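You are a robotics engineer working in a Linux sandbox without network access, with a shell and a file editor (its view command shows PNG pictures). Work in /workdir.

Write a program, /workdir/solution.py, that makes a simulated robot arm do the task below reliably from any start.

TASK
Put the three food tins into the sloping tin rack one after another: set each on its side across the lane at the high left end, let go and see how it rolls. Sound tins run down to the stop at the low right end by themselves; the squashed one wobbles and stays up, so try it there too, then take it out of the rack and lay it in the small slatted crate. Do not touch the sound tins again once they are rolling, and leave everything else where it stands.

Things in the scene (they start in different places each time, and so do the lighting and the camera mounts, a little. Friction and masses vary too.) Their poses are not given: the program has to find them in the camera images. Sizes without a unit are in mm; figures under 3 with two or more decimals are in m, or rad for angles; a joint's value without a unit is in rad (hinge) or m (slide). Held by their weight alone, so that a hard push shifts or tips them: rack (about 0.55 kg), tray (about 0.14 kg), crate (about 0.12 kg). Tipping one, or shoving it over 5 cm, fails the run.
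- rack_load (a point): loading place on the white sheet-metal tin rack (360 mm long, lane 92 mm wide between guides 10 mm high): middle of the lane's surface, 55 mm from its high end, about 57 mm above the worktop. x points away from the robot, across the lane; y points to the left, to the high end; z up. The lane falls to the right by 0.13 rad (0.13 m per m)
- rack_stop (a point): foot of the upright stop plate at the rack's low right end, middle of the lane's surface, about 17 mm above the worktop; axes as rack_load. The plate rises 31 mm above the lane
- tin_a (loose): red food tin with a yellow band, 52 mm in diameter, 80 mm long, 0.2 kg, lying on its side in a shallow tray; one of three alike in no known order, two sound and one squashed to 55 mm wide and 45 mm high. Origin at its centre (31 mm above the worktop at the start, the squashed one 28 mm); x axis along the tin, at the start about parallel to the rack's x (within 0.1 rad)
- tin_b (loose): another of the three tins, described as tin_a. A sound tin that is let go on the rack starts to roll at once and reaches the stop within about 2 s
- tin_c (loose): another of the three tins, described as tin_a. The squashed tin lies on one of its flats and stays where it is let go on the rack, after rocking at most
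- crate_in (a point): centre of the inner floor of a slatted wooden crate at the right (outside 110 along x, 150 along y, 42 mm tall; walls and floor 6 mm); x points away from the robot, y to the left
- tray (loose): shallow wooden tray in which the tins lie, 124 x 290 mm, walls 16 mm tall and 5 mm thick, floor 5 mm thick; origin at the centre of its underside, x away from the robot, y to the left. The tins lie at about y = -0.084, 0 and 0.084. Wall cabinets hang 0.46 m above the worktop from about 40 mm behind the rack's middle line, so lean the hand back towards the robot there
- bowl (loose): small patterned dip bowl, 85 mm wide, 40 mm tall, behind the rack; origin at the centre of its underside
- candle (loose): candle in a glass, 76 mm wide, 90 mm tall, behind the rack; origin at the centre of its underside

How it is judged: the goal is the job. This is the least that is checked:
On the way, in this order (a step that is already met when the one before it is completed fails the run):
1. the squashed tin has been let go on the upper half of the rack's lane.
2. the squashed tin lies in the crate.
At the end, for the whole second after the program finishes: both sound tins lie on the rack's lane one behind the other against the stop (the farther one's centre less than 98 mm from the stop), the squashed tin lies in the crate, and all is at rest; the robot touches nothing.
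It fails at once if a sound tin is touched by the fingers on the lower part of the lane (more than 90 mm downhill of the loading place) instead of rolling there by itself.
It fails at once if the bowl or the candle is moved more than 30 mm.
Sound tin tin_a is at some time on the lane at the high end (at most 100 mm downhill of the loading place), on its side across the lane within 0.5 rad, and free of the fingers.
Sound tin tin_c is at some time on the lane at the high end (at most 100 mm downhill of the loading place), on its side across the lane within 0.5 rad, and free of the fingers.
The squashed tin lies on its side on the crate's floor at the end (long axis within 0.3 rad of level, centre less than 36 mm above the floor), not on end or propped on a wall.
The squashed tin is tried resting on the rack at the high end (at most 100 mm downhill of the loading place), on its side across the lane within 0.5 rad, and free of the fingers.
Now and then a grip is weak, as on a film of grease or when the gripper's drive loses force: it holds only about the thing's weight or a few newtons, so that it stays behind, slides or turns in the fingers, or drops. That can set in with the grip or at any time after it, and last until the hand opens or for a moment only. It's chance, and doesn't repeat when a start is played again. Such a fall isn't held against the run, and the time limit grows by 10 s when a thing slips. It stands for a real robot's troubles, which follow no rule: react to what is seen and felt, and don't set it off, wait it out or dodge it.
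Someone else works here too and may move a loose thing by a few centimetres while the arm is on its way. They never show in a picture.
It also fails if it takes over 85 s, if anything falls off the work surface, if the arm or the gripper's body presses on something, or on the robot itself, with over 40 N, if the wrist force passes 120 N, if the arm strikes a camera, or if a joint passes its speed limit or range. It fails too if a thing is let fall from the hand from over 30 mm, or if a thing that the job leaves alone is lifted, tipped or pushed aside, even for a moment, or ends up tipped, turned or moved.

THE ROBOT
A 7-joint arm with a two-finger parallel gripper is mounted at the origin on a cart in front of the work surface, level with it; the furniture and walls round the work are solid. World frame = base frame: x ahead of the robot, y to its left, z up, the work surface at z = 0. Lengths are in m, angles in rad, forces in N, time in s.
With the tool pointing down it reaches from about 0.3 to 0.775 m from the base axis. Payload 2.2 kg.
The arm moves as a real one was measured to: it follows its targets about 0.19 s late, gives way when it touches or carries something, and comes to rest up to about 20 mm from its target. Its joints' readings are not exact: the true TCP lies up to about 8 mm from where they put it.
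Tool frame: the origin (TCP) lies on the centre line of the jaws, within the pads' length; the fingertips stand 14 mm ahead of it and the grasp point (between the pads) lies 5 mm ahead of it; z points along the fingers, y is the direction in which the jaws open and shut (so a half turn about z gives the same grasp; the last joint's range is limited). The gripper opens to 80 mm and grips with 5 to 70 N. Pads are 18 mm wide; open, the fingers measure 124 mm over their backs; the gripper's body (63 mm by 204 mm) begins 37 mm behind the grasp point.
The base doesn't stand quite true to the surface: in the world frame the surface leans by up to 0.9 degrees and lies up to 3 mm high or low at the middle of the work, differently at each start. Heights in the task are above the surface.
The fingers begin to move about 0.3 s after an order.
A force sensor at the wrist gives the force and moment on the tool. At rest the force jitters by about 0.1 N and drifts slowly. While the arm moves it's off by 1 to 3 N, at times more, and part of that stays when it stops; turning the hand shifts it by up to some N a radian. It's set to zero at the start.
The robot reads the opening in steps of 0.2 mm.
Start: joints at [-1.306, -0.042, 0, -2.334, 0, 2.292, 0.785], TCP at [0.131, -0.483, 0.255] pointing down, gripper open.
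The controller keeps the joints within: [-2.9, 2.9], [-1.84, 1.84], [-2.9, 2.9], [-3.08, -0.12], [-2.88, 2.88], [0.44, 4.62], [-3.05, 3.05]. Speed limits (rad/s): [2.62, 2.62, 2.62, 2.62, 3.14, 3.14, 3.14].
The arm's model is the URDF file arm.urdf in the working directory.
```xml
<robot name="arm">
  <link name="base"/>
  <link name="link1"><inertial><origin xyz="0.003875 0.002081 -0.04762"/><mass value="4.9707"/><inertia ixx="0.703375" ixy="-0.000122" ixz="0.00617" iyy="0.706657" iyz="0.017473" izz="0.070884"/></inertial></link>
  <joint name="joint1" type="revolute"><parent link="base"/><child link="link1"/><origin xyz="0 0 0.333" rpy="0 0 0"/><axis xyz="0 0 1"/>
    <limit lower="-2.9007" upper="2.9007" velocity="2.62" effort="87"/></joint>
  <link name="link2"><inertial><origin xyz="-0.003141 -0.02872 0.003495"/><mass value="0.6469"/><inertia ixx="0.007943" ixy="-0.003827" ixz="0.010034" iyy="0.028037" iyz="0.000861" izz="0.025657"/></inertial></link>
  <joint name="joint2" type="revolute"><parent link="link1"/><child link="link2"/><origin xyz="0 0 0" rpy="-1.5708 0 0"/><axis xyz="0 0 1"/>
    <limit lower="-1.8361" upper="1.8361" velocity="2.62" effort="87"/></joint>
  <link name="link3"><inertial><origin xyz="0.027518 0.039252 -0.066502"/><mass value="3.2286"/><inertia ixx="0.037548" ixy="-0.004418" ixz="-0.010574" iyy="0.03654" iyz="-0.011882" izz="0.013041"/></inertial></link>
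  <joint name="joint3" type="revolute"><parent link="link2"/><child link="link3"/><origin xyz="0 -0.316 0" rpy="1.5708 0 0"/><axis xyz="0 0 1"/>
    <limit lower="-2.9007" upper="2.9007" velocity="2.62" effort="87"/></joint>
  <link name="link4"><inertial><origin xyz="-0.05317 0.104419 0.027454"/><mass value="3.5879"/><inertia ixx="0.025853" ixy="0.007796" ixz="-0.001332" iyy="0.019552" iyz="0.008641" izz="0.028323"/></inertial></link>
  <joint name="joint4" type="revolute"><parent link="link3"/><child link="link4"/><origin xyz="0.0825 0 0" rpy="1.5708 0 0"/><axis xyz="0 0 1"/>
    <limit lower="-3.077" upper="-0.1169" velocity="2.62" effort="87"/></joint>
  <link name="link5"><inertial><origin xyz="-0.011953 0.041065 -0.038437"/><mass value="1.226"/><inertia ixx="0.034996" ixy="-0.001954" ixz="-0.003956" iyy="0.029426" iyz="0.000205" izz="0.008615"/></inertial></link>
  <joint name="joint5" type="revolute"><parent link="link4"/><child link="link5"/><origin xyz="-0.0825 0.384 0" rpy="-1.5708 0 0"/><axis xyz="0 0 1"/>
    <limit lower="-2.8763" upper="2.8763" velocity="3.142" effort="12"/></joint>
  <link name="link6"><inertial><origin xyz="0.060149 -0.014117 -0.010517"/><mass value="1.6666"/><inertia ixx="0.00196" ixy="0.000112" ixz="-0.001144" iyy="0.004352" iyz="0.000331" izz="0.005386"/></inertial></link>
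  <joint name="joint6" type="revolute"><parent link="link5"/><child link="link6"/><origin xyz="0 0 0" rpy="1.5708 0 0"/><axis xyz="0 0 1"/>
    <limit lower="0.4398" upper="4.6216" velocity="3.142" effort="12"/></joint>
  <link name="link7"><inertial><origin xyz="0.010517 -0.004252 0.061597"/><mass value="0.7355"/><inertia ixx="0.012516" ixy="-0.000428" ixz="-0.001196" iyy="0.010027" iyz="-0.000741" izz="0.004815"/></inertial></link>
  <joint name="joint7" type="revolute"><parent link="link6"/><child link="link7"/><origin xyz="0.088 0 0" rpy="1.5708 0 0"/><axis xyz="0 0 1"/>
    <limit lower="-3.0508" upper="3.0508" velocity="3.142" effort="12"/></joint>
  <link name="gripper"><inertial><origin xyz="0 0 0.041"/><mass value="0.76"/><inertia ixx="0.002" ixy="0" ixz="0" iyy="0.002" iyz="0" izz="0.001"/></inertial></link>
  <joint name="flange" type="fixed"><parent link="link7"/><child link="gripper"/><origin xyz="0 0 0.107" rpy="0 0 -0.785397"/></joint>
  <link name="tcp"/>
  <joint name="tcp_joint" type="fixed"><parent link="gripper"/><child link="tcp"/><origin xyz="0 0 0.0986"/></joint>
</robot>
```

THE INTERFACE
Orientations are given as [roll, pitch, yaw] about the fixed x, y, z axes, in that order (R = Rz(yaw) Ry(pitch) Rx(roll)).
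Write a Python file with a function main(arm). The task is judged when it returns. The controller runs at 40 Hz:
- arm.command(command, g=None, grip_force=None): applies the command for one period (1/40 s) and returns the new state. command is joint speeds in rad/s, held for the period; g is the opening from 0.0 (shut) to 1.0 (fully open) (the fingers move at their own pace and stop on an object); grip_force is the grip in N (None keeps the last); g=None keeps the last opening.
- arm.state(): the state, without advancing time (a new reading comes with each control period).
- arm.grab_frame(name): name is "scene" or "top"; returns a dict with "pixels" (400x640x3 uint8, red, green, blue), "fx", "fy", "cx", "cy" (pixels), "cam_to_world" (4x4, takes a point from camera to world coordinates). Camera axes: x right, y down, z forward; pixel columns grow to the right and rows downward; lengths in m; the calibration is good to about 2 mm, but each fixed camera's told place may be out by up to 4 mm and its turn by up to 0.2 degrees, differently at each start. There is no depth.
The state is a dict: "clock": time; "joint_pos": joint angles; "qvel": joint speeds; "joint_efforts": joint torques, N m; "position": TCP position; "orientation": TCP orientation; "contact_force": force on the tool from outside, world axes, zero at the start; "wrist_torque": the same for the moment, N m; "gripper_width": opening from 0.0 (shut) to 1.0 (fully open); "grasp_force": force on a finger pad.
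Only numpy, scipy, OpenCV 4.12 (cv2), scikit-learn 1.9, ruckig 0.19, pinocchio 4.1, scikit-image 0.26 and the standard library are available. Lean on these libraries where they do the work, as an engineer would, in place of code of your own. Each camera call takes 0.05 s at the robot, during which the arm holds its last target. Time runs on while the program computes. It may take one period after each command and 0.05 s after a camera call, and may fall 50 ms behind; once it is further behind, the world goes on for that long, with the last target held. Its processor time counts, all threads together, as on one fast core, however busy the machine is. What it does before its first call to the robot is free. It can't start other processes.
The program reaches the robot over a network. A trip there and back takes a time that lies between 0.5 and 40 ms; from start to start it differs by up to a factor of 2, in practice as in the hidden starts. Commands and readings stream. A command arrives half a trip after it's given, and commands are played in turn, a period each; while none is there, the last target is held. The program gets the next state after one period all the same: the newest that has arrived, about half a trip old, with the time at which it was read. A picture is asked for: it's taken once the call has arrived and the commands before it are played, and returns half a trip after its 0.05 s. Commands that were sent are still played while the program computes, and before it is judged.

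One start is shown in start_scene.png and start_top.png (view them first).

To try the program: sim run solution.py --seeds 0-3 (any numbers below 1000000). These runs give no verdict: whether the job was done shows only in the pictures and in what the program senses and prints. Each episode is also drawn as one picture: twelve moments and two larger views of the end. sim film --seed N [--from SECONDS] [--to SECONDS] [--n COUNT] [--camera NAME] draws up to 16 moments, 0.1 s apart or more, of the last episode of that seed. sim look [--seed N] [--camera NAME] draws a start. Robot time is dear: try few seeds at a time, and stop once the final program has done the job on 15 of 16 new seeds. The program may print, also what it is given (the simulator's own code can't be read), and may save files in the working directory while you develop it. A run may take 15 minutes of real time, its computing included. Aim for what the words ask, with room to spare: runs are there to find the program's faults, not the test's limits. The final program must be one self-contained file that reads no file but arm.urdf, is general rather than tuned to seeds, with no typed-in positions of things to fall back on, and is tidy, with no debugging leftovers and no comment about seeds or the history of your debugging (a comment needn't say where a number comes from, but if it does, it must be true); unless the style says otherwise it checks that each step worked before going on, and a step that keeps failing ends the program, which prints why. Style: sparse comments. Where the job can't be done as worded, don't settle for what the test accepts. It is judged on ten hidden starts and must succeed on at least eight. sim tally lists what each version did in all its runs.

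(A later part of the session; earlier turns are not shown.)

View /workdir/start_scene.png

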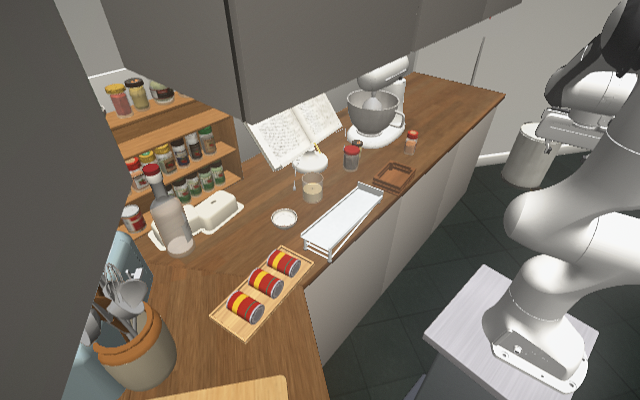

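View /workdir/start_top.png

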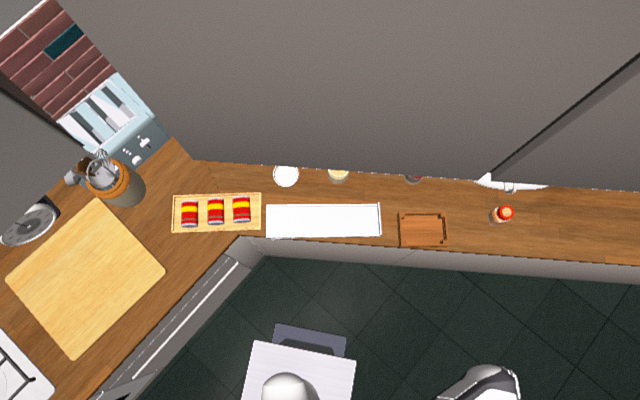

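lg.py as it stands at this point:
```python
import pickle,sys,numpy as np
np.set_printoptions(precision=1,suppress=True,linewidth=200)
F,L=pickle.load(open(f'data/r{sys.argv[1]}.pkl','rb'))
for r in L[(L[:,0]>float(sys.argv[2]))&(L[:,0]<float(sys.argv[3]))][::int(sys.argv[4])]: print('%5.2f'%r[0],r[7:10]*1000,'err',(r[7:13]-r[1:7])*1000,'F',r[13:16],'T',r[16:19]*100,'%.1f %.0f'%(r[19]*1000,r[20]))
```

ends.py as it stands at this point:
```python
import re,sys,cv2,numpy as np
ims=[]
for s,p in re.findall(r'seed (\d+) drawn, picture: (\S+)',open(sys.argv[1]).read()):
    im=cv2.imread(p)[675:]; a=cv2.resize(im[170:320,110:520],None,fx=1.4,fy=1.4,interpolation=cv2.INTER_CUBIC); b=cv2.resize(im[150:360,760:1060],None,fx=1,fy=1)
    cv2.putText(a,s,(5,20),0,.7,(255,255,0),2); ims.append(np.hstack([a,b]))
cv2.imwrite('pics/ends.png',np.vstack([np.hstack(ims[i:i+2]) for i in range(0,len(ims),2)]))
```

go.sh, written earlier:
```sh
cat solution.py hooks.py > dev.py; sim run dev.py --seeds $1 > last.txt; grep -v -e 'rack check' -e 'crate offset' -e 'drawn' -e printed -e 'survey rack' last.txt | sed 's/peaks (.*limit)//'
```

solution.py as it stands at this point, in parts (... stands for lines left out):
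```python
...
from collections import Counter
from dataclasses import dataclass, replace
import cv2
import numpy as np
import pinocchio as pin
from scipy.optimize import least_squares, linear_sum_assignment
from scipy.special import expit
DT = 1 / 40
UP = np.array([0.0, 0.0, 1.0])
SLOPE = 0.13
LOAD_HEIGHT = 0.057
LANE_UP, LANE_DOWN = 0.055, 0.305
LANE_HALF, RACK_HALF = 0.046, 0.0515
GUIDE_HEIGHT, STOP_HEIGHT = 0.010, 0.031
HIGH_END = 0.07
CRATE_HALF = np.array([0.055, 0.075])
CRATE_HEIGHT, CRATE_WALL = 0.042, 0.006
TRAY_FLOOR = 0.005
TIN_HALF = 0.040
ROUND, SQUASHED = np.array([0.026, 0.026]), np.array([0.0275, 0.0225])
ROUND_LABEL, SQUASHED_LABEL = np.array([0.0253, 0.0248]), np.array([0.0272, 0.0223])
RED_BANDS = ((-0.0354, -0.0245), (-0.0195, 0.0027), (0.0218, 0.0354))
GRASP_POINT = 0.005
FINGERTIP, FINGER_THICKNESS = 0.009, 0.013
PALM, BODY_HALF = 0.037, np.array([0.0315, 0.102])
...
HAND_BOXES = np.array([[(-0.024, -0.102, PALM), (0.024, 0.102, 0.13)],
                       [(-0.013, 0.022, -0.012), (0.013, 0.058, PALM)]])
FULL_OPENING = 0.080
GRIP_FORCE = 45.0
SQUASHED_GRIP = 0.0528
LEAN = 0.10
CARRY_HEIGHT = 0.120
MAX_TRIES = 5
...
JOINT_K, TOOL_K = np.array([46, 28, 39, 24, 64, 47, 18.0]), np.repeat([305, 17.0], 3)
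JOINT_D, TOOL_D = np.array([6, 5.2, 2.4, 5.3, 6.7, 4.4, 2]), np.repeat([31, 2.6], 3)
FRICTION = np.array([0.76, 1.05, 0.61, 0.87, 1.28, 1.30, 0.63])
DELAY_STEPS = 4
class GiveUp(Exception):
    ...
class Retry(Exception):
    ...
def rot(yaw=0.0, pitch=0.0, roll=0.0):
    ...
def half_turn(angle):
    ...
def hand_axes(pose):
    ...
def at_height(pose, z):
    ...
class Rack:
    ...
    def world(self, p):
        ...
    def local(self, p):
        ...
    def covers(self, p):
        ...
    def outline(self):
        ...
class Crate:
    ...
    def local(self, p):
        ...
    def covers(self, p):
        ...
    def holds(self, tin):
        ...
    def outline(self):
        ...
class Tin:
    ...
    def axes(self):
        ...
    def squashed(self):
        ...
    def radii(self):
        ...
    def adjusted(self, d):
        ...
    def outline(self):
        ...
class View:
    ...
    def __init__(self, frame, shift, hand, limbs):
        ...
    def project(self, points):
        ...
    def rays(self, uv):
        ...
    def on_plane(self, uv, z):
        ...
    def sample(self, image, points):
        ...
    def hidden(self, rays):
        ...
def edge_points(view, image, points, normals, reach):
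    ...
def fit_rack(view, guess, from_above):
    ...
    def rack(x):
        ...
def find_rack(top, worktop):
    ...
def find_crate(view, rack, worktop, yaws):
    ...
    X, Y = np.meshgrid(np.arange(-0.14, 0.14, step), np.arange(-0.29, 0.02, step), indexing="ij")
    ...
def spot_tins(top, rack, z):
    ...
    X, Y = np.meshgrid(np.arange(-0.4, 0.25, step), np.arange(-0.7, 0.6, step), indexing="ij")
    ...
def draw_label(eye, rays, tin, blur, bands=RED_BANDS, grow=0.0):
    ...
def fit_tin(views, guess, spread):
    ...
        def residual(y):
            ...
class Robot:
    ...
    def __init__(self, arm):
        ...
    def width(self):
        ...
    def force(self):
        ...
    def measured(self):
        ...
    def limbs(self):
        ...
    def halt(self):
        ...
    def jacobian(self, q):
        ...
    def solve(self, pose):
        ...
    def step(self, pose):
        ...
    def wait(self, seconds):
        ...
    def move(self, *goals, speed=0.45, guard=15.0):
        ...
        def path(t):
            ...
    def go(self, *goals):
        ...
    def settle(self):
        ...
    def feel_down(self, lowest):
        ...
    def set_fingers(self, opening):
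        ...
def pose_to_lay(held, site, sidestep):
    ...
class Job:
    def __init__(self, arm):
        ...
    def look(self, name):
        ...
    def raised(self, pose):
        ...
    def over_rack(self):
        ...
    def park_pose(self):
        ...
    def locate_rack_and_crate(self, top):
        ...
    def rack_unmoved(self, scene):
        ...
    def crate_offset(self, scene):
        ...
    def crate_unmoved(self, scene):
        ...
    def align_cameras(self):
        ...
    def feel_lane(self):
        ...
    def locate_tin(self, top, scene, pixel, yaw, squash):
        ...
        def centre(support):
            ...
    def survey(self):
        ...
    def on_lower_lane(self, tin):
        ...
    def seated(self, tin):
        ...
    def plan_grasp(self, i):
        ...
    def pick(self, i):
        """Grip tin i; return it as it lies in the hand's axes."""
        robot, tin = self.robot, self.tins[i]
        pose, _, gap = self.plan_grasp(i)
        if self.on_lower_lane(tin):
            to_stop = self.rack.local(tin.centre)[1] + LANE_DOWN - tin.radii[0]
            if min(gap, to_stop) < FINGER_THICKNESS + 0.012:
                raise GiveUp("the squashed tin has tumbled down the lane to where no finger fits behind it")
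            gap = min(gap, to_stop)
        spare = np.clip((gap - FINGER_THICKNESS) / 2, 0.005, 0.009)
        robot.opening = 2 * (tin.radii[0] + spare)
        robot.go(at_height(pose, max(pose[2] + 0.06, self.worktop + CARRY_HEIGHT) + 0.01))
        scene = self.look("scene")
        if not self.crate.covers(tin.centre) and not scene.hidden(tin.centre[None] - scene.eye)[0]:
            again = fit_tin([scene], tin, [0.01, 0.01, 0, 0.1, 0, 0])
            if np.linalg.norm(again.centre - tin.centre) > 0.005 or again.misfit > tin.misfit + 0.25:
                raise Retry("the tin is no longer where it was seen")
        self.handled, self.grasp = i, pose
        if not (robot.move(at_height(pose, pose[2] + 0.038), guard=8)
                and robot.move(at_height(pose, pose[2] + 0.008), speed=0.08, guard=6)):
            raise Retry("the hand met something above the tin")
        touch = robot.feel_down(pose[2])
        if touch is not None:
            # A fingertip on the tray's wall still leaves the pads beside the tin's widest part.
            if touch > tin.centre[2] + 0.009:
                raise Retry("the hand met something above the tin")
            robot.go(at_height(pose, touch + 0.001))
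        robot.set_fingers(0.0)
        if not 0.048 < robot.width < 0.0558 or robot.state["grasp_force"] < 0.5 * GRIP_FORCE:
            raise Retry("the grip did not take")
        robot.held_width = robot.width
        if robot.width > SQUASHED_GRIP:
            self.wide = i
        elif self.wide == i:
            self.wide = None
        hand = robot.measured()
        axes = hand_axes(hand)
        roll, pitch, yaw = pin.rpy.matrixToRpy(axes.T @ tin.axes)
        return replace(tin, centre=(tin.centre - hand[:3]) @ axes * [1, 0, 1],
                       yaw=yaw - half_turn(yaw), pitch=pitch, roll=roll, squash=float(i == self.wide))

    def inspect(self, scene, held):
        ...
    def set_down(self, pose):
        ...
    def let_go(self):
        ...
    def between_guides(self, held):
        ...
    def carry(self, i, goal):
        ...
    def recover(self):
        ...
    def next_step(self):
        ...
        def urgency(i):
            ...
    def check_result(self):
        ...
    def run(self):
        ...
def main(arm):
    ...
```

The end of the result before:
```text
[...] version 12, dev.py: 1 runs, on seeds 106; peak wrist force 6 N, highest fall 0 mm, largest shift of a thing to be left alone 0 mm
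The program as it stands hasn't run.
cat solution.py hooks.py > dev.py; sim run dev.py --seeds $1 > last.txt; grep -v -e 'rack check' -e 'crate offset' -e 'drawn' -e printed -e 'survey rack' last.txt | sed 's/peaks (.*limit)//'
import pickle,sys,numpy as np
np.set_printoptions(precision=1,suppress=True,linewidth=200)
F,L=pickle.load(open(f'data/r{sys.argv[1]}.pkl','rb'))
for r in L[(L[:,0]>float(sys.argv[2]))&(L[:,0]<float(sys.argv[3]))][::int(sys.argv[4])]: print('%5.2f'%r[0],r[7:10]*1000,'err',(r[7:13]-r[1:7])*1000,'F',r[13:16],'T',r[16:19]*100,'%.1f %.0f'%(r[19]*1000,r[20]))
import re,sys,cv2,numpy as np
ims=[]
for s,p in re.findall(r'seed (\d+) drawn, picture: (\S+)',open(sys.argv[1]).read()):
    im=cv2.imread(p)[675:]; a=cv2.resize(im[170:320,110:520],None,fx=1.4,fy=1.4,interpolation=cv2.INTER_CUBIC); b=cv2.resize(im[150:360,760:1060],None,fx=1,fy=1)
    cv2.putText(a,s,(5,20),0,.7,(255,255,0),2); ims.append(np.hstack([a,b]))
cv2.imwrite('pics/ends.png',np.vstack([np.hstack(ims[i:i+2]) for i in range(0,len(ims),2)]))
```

```bash
cd /workdir && sed -n 315,568p solution.py
```

```text
    along = o[0] + d[:, 0] * (t - np.sqrt(np.maximum(1 - miss2, 0.01) / dd))
    red = sum(expit((along - a) / blur) - expit((along - b) / blur) for a, b in bands)
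    return red * expit((1 - np.sqrt(miss2)) * radii[1] / blur)


def fit_tin(views, guess, spread):
    """Fit the drawn label to the pictures; spread is the prior for Tin.adjusted, 0 fixing a value."""
    scale = np.diag(spread)[:, np.flatnonzero(spread)]
    x = np.zeros(scale.shape[1])
    for margin, softness in ((0.008, 0.8), (0.003, 0.33)):
        tin, patches = guess.adjusted(scale @ x), []
        for view in views:
            pixel = (tin.centre - view.eye) @ view.R[:, 2] / view.f[0]
            n = int(0.06 / pixel)
            uv = np.mgrid[-n:n + 1, -n:n + 1].reshape(2, -1).T + np.rint(view.project(tin.centre)).astype(int)
            uv = uv[np.all((uv >= 0) & (uv < view.red.shape[::-1]), 1)]
            rays = view.rays(uv)
            near = draw_label(view.eye, rays, tin, pixel, [(-TIN_HALF - margin, TIN_HALF + margin)], margin) > 0.3
            near[near] = ~view.hidden(rays[near])
            patches.append((view.eye, rays[near], pixel * softness, view.red[uv[near, 1], uv[near, 0]]))

        def residual(y):
            trial = guess.adjusted(scale @ y)
            r = np.concatenate([draw_label(eye, rays, trial, blur) - seen for eye, rays, blur, seen in patches])
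            return np.r_[0.5 * y, r / (1 + 4 * r * r) ** 0.25]

        fit = least_squares(residual, x, max_nfev=12, ftol=1e-3)
        x = fit.x
    red_seen = sum(patch[3].sum() for patch in patches)
    misfit = np.sum(fit.fun[len(x):] ** 2) / red_seen if red_seen > 25 else np.inf
    return replace(guess.adjusted(scale @ x), misfit=misfit)


class Robot:
    """Cartesian motion with friction compensation, and the gripper."""

    def __init__(self, arm):
        self.arm = arm
        self.model = pin.buildModelFromUrdf("arm.urdf")
        self.data = self.model.createData()
        self.tcp = self.model.getFrameId("tcp")
        self.state = arm.state()
        self.sent = np.array(self.state["joint_pos"], float)
        self.trim = np.zeros(7)
        self.opening = FULL_OPENING
        self.held_width = None
        self.halt()

    @property
    def width(self):
        return self.state["gripper_width"] * FULL_OPENING

    @property
    def force(self):
        return np.asarray(self.state["contact_force"])

    def measured(self):
        roll, pitch, yaw = self.state["orientation"]
        point = self.state["position"] + GRASP_POINT * rot(yaw, pitch, roll)[:, 2]
        return np.r_[point, yaw, -pitch, roll % (2 * np.pi) - np.pi]

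    def limbs(self):
        """Spheres that cover the forearm and the wrist."""
        pin.forwardKinematics(self.model, self.data, np.asarray(self.state["joint_pos"], float))
        forearm, wrist = self.data.oMi[5], self.data.oMi[7]
        spheres = [(forearm.act(np.array([0, 0.07, z])), 0.055) for z in (0, -0.05, -0.1, -0.15)]
        spheres += [(forearm.act(np.array([0, 0, z])), 0.065) for z in (0, -0.2, -0.26, -0.32, -0.38)]
        return spheres + [(wrist.act(np.array([0, 0, z])), 0.055) for z in (-0.04, 0, 0.04, 0.08)]

    def halt(self):
        """Take the place where the arm is as its goal."""
        self.pose, self.q = self.measured(), np.array(self.state["joint_pos"], float)
        self.speed, self.past = np.zeros(7), [self.q] * DELAY_STEPS

    def jacobian(self, q):
        return pin.computeFrameJacobian(self.model, self.data, q, self.tcp, pin.LOCAL_WORLD_ALIGNED)

    def solve(self, pose):
        R = hand_axes(pose) @ rot(roll=np.pi)
        p, q = pose[:3] - GRASP_POINT * R[:, 2], self.q.copy()
        for _ in range(2):
            J = np.vstack([self.jacobian(q), np.eye(7)[2]])
            now = pin.updateFramePlacement(self.model, self.data, self.tcp)
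            q += np.linalg.solve(J, np.r_[p - now.translation, pin.log3(R @ now.rotation.T), 0])
        if np.any(q < self.model.lowerPositionLimit + 0.08) or np.any(q > self.model.upperPositionLimit - 0.08):
            raise GiveUp("the pose needed is out of the joints' range")
        return q

    def step(self, pose):
        q = self.solve(pose)
        speed = (q - self.q) / DT
        acceleration = np.clip((speed - self.speed) / DT, -6, 6)
        self.pose, self.q, self.speed, self.past = pose, q, speed, self.past[1:] + [q]
        error = self.past[0] - self.state["joint_pos"]
        self.trim = np.clip(self.trim + 3 * DT * np.clip(error, -0.004, 0.004), -0.03, 0.03)
        J = self.jacobian(q)
        stiffness = np.diag(JOINT_K) + J.T @ (TOOL_K[:, None] * J)
        damping = np.diag(JOINT_D) + J.T @ (TOOL_D[:, None] * J)
        torque = (damping @ speed + pin.crba(self.model, self.data, q) @ acceleration
                  + FRICTION * np.clip((error + 0.2 * speed) / 0.001, -1, 1))
        target = q + self.trim + 0.5 * error + np.linalg.solve(stiffness, torque)
        command = np.clip((target - self.sent) / DT, -1.8, 1.8)
        self.sent += command * DT
        self.state = self.arm.command(command, self.opening / FULL_OPENING, GRIP_FORCE)
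        if self.held_width and self.width < self.held_width - 0.012:
            self.opening, self.held_width = self.held_width + 0.012, None
            raise Retry("the tin slipped out of the fingers")

    def wait(self, seconds):
        for _ in range(round(seconds / DT)):
            self.step(self.pose)

    def move(self, *goals, speed=0.45, guard=15.0):
        """Blend minimum-jerk legs through the goals; stop and return False on meeting resistance."""
        start, base = self.pose, self.force
        legs = np.diff(np.vstack([start, *goals]), axis=0)
        length = np.linalg.norm(legs[:, :3], axis=1)
        turn = np.abs(legs[:, 3:]).max(1)
        spans = np.max([np.sqrt(4.5 * length), 1.875 * length / speed, np.sqrt(1.5 * turn), 1.3 * turn], 0) + 0.1
        begins = np.r_[0, np.cumsum(spans[:-1] - 0.4 * np.minimum(spans[:-1], spans[1:]))]

        def path(t):
            s = np.clip((t - begins) / spans, 0, 1)
            return start + (s ** 3 * (10 - 15 * s + 6 * s * s)) @ legs

        for t in np.arange(DT, begins[-1] + spans[-1] + DT, DT):
            try:
                self.step(path(t))
            except Retry:
                for braking in t + DT * np.cumsum(np.linspace(1, 0, 14)):
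                    self.step(path(braking))
                raise
            if np.linalg.norm(self.force - base) > guard:
                self.halt()
                self.wait(0.1)
                return False
        return True

    def go(self, *goals):
        if not self.move(*goals):
            raise Retry("the hand met something on its way")

    def settle(self):
        self.wait(0.15)
        for _ in range(24):
            if np.linalg.norm((self.measured() - self.pose)[:3]) < 0.0012:
                return
            self.step(self.pose)

    def feel_down(self, lowest):
        """Creep down; return the height at which something bears the hand, or None."""
        forces, speed = [self.force[2]], 0.0
        while self.pose[2] > lowest:
            speed = min(speed + 0.003, 0.02)
            self.step(at_height(self.pose, self.pose[2] - speed * DT))
            forces.append(self.force[2])
            if min(forces[-2:]) - np.median(forces[:10]) > 3.0:
                self.halt()
                return self.pose[2]
        return None

    def set_fingers(self, opening):
        """Move the fingers and wait until they have arrived or stopped on something."""
        self.opening, self.held_width = opening, None
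        widths = []
        for i in range(70):
            self.step(self.pose)
            widths.append(self.width)
            if abs(self.width - opening) < 0.001 or (i > 18 and np.ptp(widths[-4:]) < 0.0003):
                return


def pose_to_lay(held, site, sidestep):
    """The hand's pose that lays the held tin at the site's place, moved along the tin by sidestep."""
    sense = np.cos(held.yaw)
    pose = np.r_[0, 0, 0, site.yaw, np.clip(sense * held.pitch, -0.1, 0.45), site.slope - sense * held.roll]
    centre = site.place + rot(site.yaw, 0, site.slope) @ [sidestep, 0, held.radii[1]]
    pose[:3] = centre - hand_axes(pose) @ held.centre
    return pose


class Job:
    def __init__(self, arm):
        self.arm, self.robot = arm, Robot(arm)
        self.shift = {"top": np.zeros(3), "scene": np.zeros(3)}
        self.worktop = 0.0
        self.rack = self.crate = self.crate_parallax = self.over_tray = None
        self.tins, self.tries = [], Counter()
        self.handled = self.grasp = None
        self.wide = None  # the tin that felt squashed between the fingers
        self.stayer = None  # the tin that stayed at the high end

    def look(self, name):
        return View(self.arm.grab_frame(name), self.shift[name], self.robot.measured(), self.robot.limbs())

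    def raised(self, pose):
        return at_height(pose, max(pose[2], self.worktop + CARRY_HEIGHT))

    def over_rack(self):
        return self.raised(np.r_[self.rack.place, self.rack.yaw, LEAN, SLOPE])

    def park_pose(self):
        """In front of the rack, out of both cameras' way."""
        return np.r_[self.rack.world([-0.17, -0.09, 0])[:2], self.worktop + 0.16, self.rack.yaw, LEAN, 0]

    def locate_rack_and_crate(self, top):
        self.rack = (self.rack and fit_rack(top, self.rack, True)) or find_rack(top, self.worktop) or self.rack
        if self.rack is None:
            raise GiveUp("the rack is not to be seen")
        yaws = self.rack.yaw + np.arange(-0.3, 0.301, 0.025)
        self.crate = find_crate(top, self.rack, self.worktop, yaws) or self.crate
        if self.crate is None:
            raise GiveUp("the crate is not to be seen")

    def rack_unmoved(self, scene):
        seen = fit_rack(scene, self.rack, False)
        return seen is not None and np.linalg.norm(seen.place - self.rack.place) < 0.004

    def crate_offset(self, scene):
        seen = find_crate(scene, self.rack, self.worktop, [self.crate.yaw])
        return self.crate.local(seen.place) if seen else np.full(3, np.nan)

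    def crate_unmoved(self, scene):
        return np.all(np.abs(self.crate_offset(scene) - self.crate_parallax)[:2] < [0.005, 0.009])

    def align_cameras(self):
        """Shift both cameras so that they agree on the loading place."""
        self.locate_rack_and_crate(self.look("top"))
        from_side = fit_rack(self.look("scene"), self.rack, False)
        if from_side is None:
            raise GiveUp("the two cameras do not agree on the rack")
        half = (from_side.place - self.rack.place) / 2
        self.shift = {"top": half, "scene": -half}
        self.rack.place += half
        self.crate.place += half
        self.crate_parallax = self.crate_offset(self.look("scene"))

    def feel_lane(self):
        """Touch the lane with shut fingers to learn its height as the arm reads it."""
        robot = self.robot
        robot.opening = 0.0
        for _ in range(MAX_TRIES):
            # Behind the lane's middle the rack stands firm even with a front foot off the worktop.
            touch = np.r_[self.rack.world([0.02, -0.13, FINGERTIP * (1 + LEAN)]), self.rack.yaw, LEAN, SLOPE]
            robot.go(at_height(self.park_pose(), 0.2), self.raised(touch), at_height(touch, touch[2] + 0.024))
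            robot.settle()
            if self.rack_unmoved(self.look("scene")):
                height = robot.feel_down(touch[2] - 0.02)
                if height is not None:
                    break
            print("the rack is no longer where it was seen")
            robot.go(self.raised(robot.pose), self.park_pose())
            self.locate_rack_and_crate(self.look("top"))
        else:
```

```bash
cd /workdir && python3 - <<'E'
s=open('solution.py').read()
s=s.replace("""            raise Retry("the hand met something above the tin")
        touch = robot.feel_down(pose[2])
""","""            raise Retry("the hand met something above the tin")
        robot.wait(0.3)
        robot.settle()
        touch = robot.feel_down(pose[2])
""")
s=s.replace("""            robot.go(at_height(pose, touch + 0.001))
        robot.set_fingers(0.0)
""","""            robot.go(at_height(pose, touch + 0.001))
        robot.settle()
        robot.set_fingers(0.0)
""")
open('solution.py','w').write(s)
E
sh go.sh 106; ls -t data | head -2
```

```text
seed 106: ran (60.47 s, 0.63 s of it while the program computed)
  : {'wrist_N': 5.55, 'joint_speed': 0.5}
    id 257653
      5.4 worktop 1.7 [1.2 0.3 1.7] [-1.2 -0.3  1.7]
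            0 [493.3 444.6  32.7] y0.23 p0.000 r0.00 sq-0.05 mf0.020  [ 46.8 334.  -69.9]
            1 [520.2 365.3  33. ] y0.24 p0.000 r0.00 sq-0.14 mf0.021  [ 55.2 251.5 -58.8]
            2 [541.3 281.7  30.1] y0.36 p0.000 r0.00 sq0.83 mf0.024  [ 56.9 165.6 -50.5]
            scene fit [-0.2  0.1  0. ] dp 0.000 mf 0.022
     12.3 picked 2 w 54.4 F 45 [-0.2 -0.  -3.5] y-0.00 p0.099 r0.00 sq1.00 mf0.024
            scene fit [ 1.2 -3.6  0.5] dp -0.007 mf 0.029
            scene fit [ 1.  -3.3  0.3] dp 0.000 mf 0.030
     16.9 set_down [ 1.3 -0.1 -1.2] lane [ 0.1 -0.3 24.1]
            2 [525.6  97.4  81.7] y0.23 p0.000 r0.13 sq1.00 mf0.026 lane [ 0.3 -2.3 23.5]
    this tin stays at the high end: it is the squashed one
            scene fit [-0.1  0.4  0. ] dp 0.000 mf 0.023
     23.9 picked 2 w 54.4 F 45 [-0.4 -0.  -3.6] y0.00 p0.100 r-0.00 sq1.00 mf0.026
            scene fit [ 0.4 -0.8  0.1] dp -0.007 mf 0.026
            scene fit [ 0.2 -0.7  0. ] dp 0.000 mf 0.026
     30.1 set_down [ 0.5 -0.7 -0.4] lane [ -35.1 -436.2   31.4]
            2 [ 588.2 -328.5   30.7] y0.17 p0.000 r0.00 sq1.00 mf0.022 crate [ 2.4  1.4 23. ]
            scene fit [-0.2  0.   0. ] dp 0.000 mf 0.018
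     38.9 picked 1 w 51.0 F 45 [ 0.1  0.  -1.7] y0.00 p0.099 r0.00 sq0.00 mf0.021
            scene fit [ 1.  -4.9  0.7] dp -0.015 mf 0.023
            scene fit [ 0.7 -4.6  0.4] dp 0.000 mf 0.025
     43.4 set_down [ 1.2 -0.3 -2.4] lane [ 0.3 -0.6 24.3]
            1 [ 586.2 -175.5   46.7] y0.23 p0.000 r0.13 sq0.00 mf0.026 lane [  -2.4 -274.2   23.7]
            scene fit [-0.3  0.   0. ] dp 0.000 mf 0.017
     51.6 picked 0 w 51.0 F 45 [-0.1  0.  -1.8] y-0.00 p0.099 r0.00 sq0.00 mf0.020
            scene fit [ 1.1 -5.7  0.7] dp -0.022 mf 0.032
            scene fit [ 0.6 -5.2  0.4] dp 0.000 mf 0.035
     56.5 set_down [ 1.2 -0.3 -3.2] lane [ 0.6 -0.7 23.6]
            0 [ 576.  -133.4   53.5] y0.21 p0.000 r0.13 sq0.00 mf0.059 lane [  -2.9 -224.9   24.1]
    done: two tins at the stop, the squashed one in the crate
    clock 59.1667
1 run
r257653.pkl
plant.npy
```

```bash
cd /workdir && python3 lg.py 257653 9.4 12.4 4
```

```bash
cd /workdir && sim run solution.py --seeds 200-207 | tee f2.txt | grep -v -e drawn -e printed; python3 ends.py f2.txt
```

```text
 9.43 [539.8 282.6  77.4] err [-1.5  0.9  2.3  2.   0.3  0.6] F [-0.8 -0.9 -1.2] T [-3.8 19.1  0.9] 73.1 0
 9.53 [541.1 283.   67.2] err [-0.2  1.3 -4.9  1.3  2.6  1. ] F [-0.9 -0.8 -1.6] T [-2.4 19.   0.6] 73.1 0
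 9.62 [542.9 283.4  68.5] err [ 1.6  1.7 -3.4  0.6  6.3  1.4] F [-0.6 -1.  -0.5] T [-4.8 19.3  2.1] 73.1 0
 9.72 [543.6 282.9  73. ] err [ 2.4  1.2  3.  -0.7  5.8  1.1] F [-0.4 -0.8  0.4] T [-3.  13.9  0.9] 73.1 0
 9.82 [542.9 282.5  72.5] err [ 1.6  0.8  7.1 -0.6  2.7  0.6] F [ 0.1 -0.5  1. ] T [ 1.4 10.3  0.7] 73.1 0
 9.93 [540.8 281.4  65.4] err [-0.5 -0.3  6.4  0.5 -3.9 -0.7] F [-0.2 -1.3  0.8] T [-3.7 16.3  1.8] 73.1 0
10.03 [539.6 281.   55.2] err [-1.6 -0.7  3.1  1.  -4.5 -0.6] F [-0.6 -1.3 -0.1] T [-3.5 16.8  1.2] 73.1 0
10.12 [539.6 281.1  45.9] err [-1.6 -0.6 -0.5  0.8 -3.1 -0.2] F [-0.6 -0.9 -0.3] T [-3.6 17.9  1.5] 73.1 0
10.22 [540.5 281.6  40.3] err [-0.7 -0.  -2.7  0.4 -1.7  0.1] F [-0.7 -0.5 -0.7] T [-2.1 18.2  0.5] 73.1 0
10.32 [541.7 282.3  39.3] err [ 0.4  0.6 -2.8  0.4 -0.2  0.4] F [-1.2 -1.1 -0.7] T [-5.3 21.5  1.3] 73.1 0
10.43 [542.8 282.8  41.9] err [ 1.5  1.2 -0.2  0.3  3.8  0.9] F [-0.4 -1.2  0.1] T [-2.  13.9  2.1] 73.1 0
10.53 [543.2 283.   44.4] err [2.  1.4 2.3 0.2 5.2 0.9] F [-0.4 -1.   0.4] T [-2.5 14.5  1.9] 73.1 0
10.62 [542.6 282.7  44.4] err [1.3 1.  2.3 0.2 3.5 0.7] F [-0.4 -0.8  0.2] T [-1.2 13.   2.6] 73.1 0
10.72 [540.5 281.7  42.1] err [-0.7 -0.  -0.   0.3 -1.7  0.1] F [-0.5 -1.1  0.1] T [-2.8 17.   0.6] 73.1 0
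10.82 [539.3 280.9  39.9] err [-2.  -0.7 -2.2  0.2 -5.6 -0.4] F [-0.8 -1.3 -0.1] T [-3.4 18.3  0.7] 73.1 0
10.93 [539.5 281.1  39.8] err [-1.7 -0.6 -2.3  0.3 -4.4 -0.2] F [-0.7 -1.2  0. ] T [-3.5 17.8  1.2] 73.1 0
11.03 [540.9 281.9  41. ] err [-0.3  0.2 -1.1  0.3 -0.9  0.2] F [-0.9 -1.1  0.1] T [-2.7 16.9  1. ] 73.1 0
11.12 [542.3 282.6  42.4] err [1.  0.9 1.  0.2 2.4 0.6] F [-0.6 -0.7  0.7] T [-1.4 12.6  1.1] 73.1 0
11.22 [541.6 282.2  41.5] err [0.3 0.5 2.  0.3 0.6 0.4] F [-0.6 -0.9  0.4] T [-2.8 14.3  1.2] 73.1 0
11.32 [540.5 281.7  38.7] err [-0.8 -0.   1.1  0.4 -3.3 -0. ] F [-0.6 -1.1  0. ] T [-3.3 17.9  1.9] 73.1 0
11.43 [540.  281.5  35.8] err [-1.2 -0.2  0.2  0.6 -3.6 -0.1] F [-0.8 -0.8 -0. ] T [-2.4 17.9  0.9] 73.1 0
11.53 [540.3 281.6  33.4] err [-1.  -0.1 -0.6  0.  -2.2 -0.1] F [-0.6 -0.9  0.1] T [-2.2 16.3  1. ] 73.1 0
11.62 [540.5 281.7  32.1] err [-0.8  0.  -1.9  0.  -2.1  0. ] F [-1.  -1.  -0.7] T [-4.8 22.6  0.4] 73.1 0
11.72 [541.4 282.2  33.6] err [ 0.1  0.5 -0.4 -0.1  0.7  0.4] F [-0.7 -0.8 -0.2] T [-1.1 13.8  1.3] 73.1 0
11.82 [542.2 282.6  35.5] err [ 0.9  0.9  1.5 -0.2  3.9  0.8] F [-0.8 -1.   0.4] T [-3.1 16.3  1.6] 73.1 0
11.93 [542.4 282.7  36. ] err [ 1.1  1.   2.  -0.1  4.4  0.8] F [-0.6 -0.8  0. ] T [-2.4 16.4  0.6] 73.1 0
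12.03 [541.9 282.3  35.2] err [ 0.6  0.6  1.1 -0.3  2.   0.5] F [-0.8 -0.9  0.2] T [-3.3 16.8  0.3] 72.4 0
12.12 [541.4 282.   34.2] err [ 0.2  0.4  0.2 -0.3  0.4  0.2] F [-0.7 -1.   0.1] T [-3.8 16.4  0.6] 64.6 0
12.22 [541.1 281.8  33.7] err [-0.2  0.1 -0.4 -0.4 -0.6  0.1] F [-0.3 -3.1  0.6] T [-63.5  -1.   -6.7] 55.1 9
12.32 [541.1 281.7  33.6] err [-0.1  0.  -0.4 -0.5 -0.7  0. ] F [-0.9 -0.8  0.2] T [-0.2 17.9  1.5] 54.4 45
```

```text
seed 200: ran (67.95 s, 0.77 s of it while the program computed)
  peaks (forces smoothed over 0.04 s; joint_speed as a share of its limit): {'wrist_N': 5.74, 'joint_speed': 0.51}
    trying again: the tin slipped out of the fingers
    this tin stays at the high end: it is the squashed one
    done: two tins at the stop, the squashed one in the crate
seed 201: ran (68.66 s, 0.73 s of it while the program computed)
  peaks (forces smoothed over 0.04 s; joint_speed as a share of its limit): {'wrist_N': 5.26, 'joint_speed': 0.5}
    trying again: the tin slipped out of the fingers
    this tin stays at the high end: it is the squashed one
    done: two tins at the stop, the squashed one in the crate
seed 202: ran (59.71 s, 0.63 s of it while the program computed)
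  peaks (forces smoothed over 0.04 s; joint_speed as a share of its limit): {'wrist_N': 5.95, 'joint_speed': 0.5}
    this tin stays at the high end: it is the squashed one
    done: two tins at the stop, the squashed one in the crate
seed 203: ran (67.47 s, 0.73 s of it while the program computed)
  peaks (forces smoothed over 0.04 s; joint_speed as a share of its limit): {'wrist_N': 5.1, 'joint_speed': 0.51}; upsets: ['rack was moved 23 mm at 2.7 s']
    the rack is no longer where it was seen
    this tin stays at the high end: it is the squashed one
    the crate seems to have moved
    done: two tins at the stop, the squashed one in the crate
seed 204: ran (59.96 s, 0.61 s of it while the program computed)
  peaks (forces smoothed over 0.04 s; joint_speed as a share of its limit): {'wrist_N': 5.94, 'joint_speed': 0.56}
    this tin stays at the high end: it is the squashed one
    done: two tins at the stop, the squashed one in the crate
seed 205: ran (35.99 s, 0.4 s of it while the program computed)
  peaks (forces smoothed over 0.04 s; joint_speed as a share of its limit): {'wrist_N': 7.37, 'joint_speed': 0.53}; upsets: ['rack was moved 21 mm at 2.6 s']
    the rack is no longer where it was seen
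    this tin stays at the high end: it is the squashed one
    the crate seems to have moved
    stopped: the pose needed is out of the joints' range
seed 206: ran (63.73 s, 0.6 s of it while the program computed)
  peaks (forces smoothed over 0.04 s; joint_speed as a share of its limit): {'wrist_N': 5.88, 'joint_speed': 0.54}; upsets: ['rack was moved 22 mm at 2.7 s']
    the rack is no longer where it was seen
    this tin stays at the high end: it is the squashed one
    done: two tins at the stop, the squashed one in the crate
seed 207: ran (63.63 s, 0.62 s of it while the program computed)
  peaks (forces smoothed over 0.04 s; joint_speed as a share of its limit): {'wrist_N': 5.66, 'joint_speed': 0.51}; upsets: ['rack was moved 16 mm at 2.0 s']
    the rack is no longer where it was seen
    this tin stays at the high end: it is the squashed one
    done: two tins at the stop, the squashed one in the crate
8 run
```

View /workdir/pics/ends.png

```bash
cd /workdir && grep -e 'seed 20[35] drawn' f2.txt; cat hooks.py; cat fr.py
```

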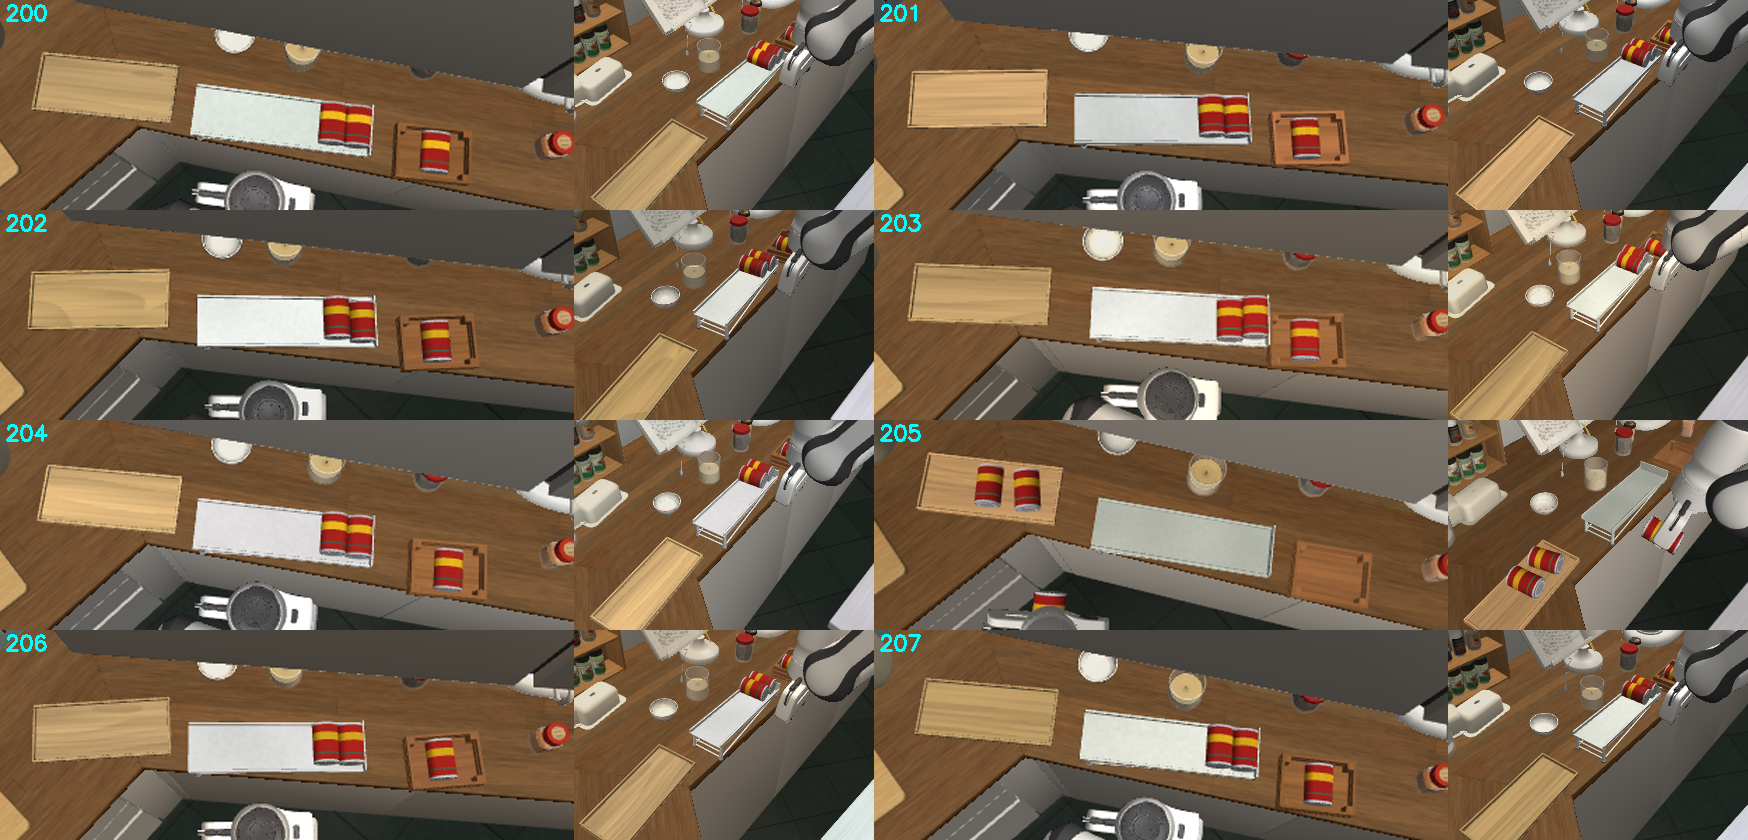

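```text
seed 203 drawn, picture: /workdir/pics/film_52_203.png
seed 205 drawn, picture: /workdir/pics/film_52_205.png

import pickle as _pk
np.set_printoptions(precision=1,suppress=True,linewidth=200)
_L,_F=[],[]
def _d(t): return f"{t.centre*1000} y{t.yaw:.2f} p{t.pitch:.3f} r{t.roll:.2f} sq{t.squash:.2f} mf{t.misfit:.3f}"
def _wrap(cls,name,after):
    f=getattr(cls,name)
    def g(self,*a,**k):
        r=f(self,*a,**k); after(self,r,*a); return r
    setattr(cls,name,g)
def _p(r,*a): print('%5.1f'%r.state['clock'],*a)
def _log(r,_,*a):
    s=r.state; _L.append(np.r_[s['clock'],r.pose,r.measured(),s['contact_force'],s['wrist_torque'],r.width,s['grasp_force'],r.sent,s['joint_pos']])
_wrap(Robot,'step',_log)
_wrap(Job,'look',lambda j,v,n:_F.append((j.robot.state['clock'],n,v.rgb[100:380,140:520].astype(np.uint8),v.R,v.eye,v.f,v.c,v.hand,v.limbs)))
_wrap(Job,'feel_lane',lambda j,r:_p(j.robot,'worktop %.1f'%(j.worktop*1000),j.shift['top']*1000,j.shift['scene']*1000))
def _sv(j,r):
    _p(j.robot,'survey rack',j.rack.place*1000,'%.3f'%j.rack.yaw,'crate',j.crate.place*1000)
    for i,t in enumerate(j.tins):
        if j.handled is None or i==j.handled: print('       ',i,_d(t),'lane' if j.rack.covers(t.centre) else 'crate' if j.crate.covers(t.centre) else '',(j.crate if j.crate.covers(t.centre) else j.rack).local(t.centre)*1000)
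_wrap(Job,'survey',_sv)
_wrap(Job,'pick',lambda j,h,i:_p(j.robot,'picked',i,'w %.1f F %.0f'%(j.robot.width*1000,j.robot.state['grasp_force']),_d(h)))
_ft=fit_tin
def fit_tin(views,guess,spread,*a):
    r=_ft(views,guess,spread,*a)
    if len(views)==1 and views[0].eye[2]<1: print('        scene fit',(r.centre-guess.centre)@rot(guess.yaw)*1000,'dp %.3f mf %.3f'%(r.pitch-guess.pitch,r.misfit))
    return r
_sd=Job.set_down
def _sd2(j,pose):
    r=_sd(j,pose); _p(j.robot,'set_down',(j.robot.measured()-pose)[:3]@rot(pose[3])*1000,'lane',j.rack.local(j.robot.measured()[:3])*1000); return r
Job.set_down=_sd2
_fr=fit_rack
def fit_rack(v,g,above):
    r=_fr(v,g,above)
    if not above: print('        rack check',r and (r.place-g.place)@rot(g.yaw)*1000)
    return r
_wrap(Job,'crate_offset',lambda j,r,s:print('        crate offset',r*1000))
_wrap(Job,'between_guides',lambda j,r,h:print('        between',r))
_main=main
def main(arm):
    k=int(abs(arm.grab_frame('top')['cam_to_world'][0][3])*1e6); print('id',k)
    try: _main(arm)
    finally: print('clock',arm.state()['clock']); _pk.dump((_F[-90:],np.array(_L)),open(f'data/r{k}.pkl','wb'))
import pickle,sys,cv2,numpy as np
F,L=pickle.load(open(f'data/r{sys.argv[1]}.pkl','rb'))
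t0,t1=float(sys.argv[2]),float(sys.argv[3]); ims=[]
for f in F:
    if t0<=f[0]<=t1:
        im=f[2][...,::-1]; im=im[60:180,30:330] if f[1]=='top' else im[50:230,40:280]
        im=cv2.resize(im,None,fx=600/im.shape[1],fy=600/im.shape[1],interpolation=cv2.INTER_CUBIC); im=np.pad(im,((0,450-len(im)),(0,0),(0,0)))
        cv2.putText(im,'%.1f'%f[0],(5,20),0,.7,(255,255,0),2); ims.append(im)
ims=ims[:12]
while len(ims)%3: ims.append(ims[0]*0)
cv2.imwrite('pics/z.png',np.vstack([np.hstack(ims[i:i+3]) for i in range(0,len(ims),3)]))
```

View /workdir/pics/film_52_205.png

```bash
cd /workdir && sh go.sh 205 >/dev/null; cat last.txt
```

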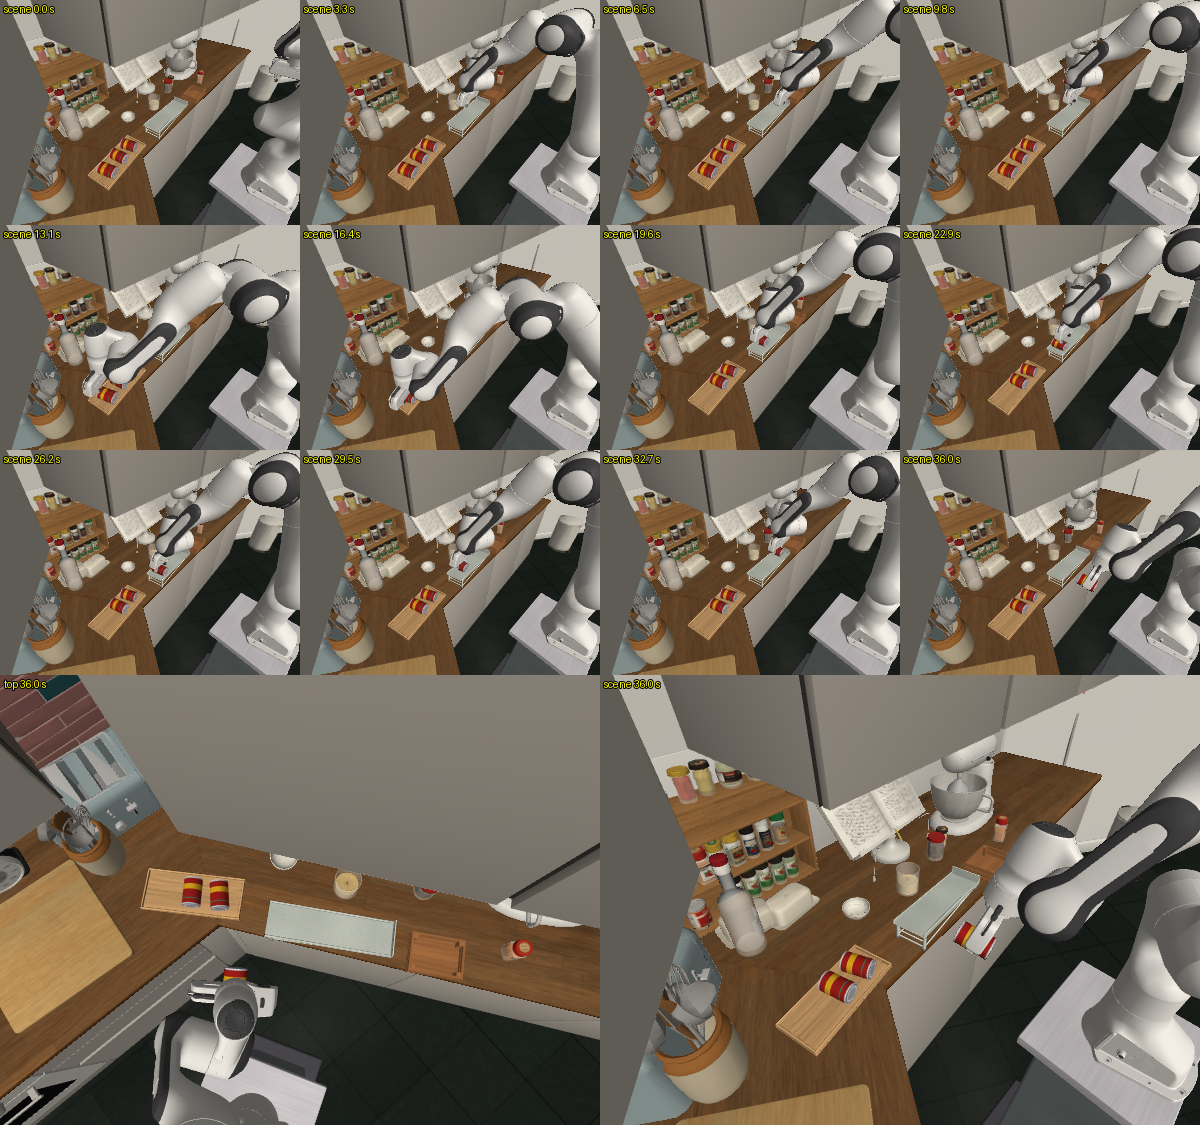

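```text
seed 205: ran (36.23 s, 0.38 s of it while the program computed)
  peaks (forces smoothed over 0.04 s; joint_speed as a share of its limit): {'wrist_N': 7.36, 'joint_speed': 0.53}; upsets: ['rack was moved 21 mm at 2.6 s']
  printed:
    id 274748
            rack check [ 3.1 -2.4  0. ]
            crate offset [nan nan nan]
            rack check [ -6.6 -20.2   0. ]
    the rack is no longer where it was seen
            rack check [-0.1  0.2  0. ]
      9.1 worktop 3.1 [ 1.8 -0.8  3.1] [-1.8  0.8  3.1]
     10.8 survey rack [523.9  94.2  60.1] 0.208 crate [ 577.7 -329.6    9.1]
            0 [493.6 466.7  30.6] y0.42 p0.000 r0.00 sq0.81 mf0.030  [ 47.2 363.8 -77.3]
            1 [535.6 307.5  34.2] y0.44 p0.000 r0.00 sq-0.39 mf0.030  [ 55.4 201.2 -52.5]
            2 [517.3 384.7  34.1] y0.31 p0.000 r0.00 sq-0.26 mf0.028  [ 53.4 279.8 -62.9]
            scene fit [-0.2  0.2  0. ] dp 0.000 mf 0.022
     16.7 picked 0 w 54.4 F 45 [ 0.4  0.  -3.4] y0.00 p0.098 r0.00 sq1.00 mf0.030
            scene fit [ 1.  -2.1  0.4] dp -0.009 mf 0.031
            scene fit [ 0.8 -1.9  0.2] dp 0.000 mf 0.032
            rack check [-0.2  0.1  0. ]
     21.6 set_down [ 1.  -0.2 -1.7] lane [-0.5 -0.4 23.8]
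     24.0 survey rack [523.9  94.2  60.1] 0.208 crate [ 577.6 -329.7    9.1]
            0 [524.5  91.1  83.3] y0.21 p0.000 r0.13 sq1.00 mf0.031 lane [-0.  -0.1 23.3]
    this tin stays at the high end: it is the squashed one
            scene fit [-0.   0.1  0. ] dp 0.000 mf 0.019
     28.6 picked 0 w 54.4 F 45 [-0.4 -0.  -3.7] y0.00 p0.099 r-0.00 sq1.00 mf0.031
            scene fit [ 0.9  0.5 -0. ] dp -0.012 mf 0.027
            scene fit [ 0.6  1.1 -0.1] dp 0.000 mf 0.027
            crate offset [nan nan nan]
    the crate seems to have moved
    stopped: the pose needed is out of the joints' range
    clock 34.925
seed 205 drawn, picture: /workdir/pics/film_53_205.png
1 run
```

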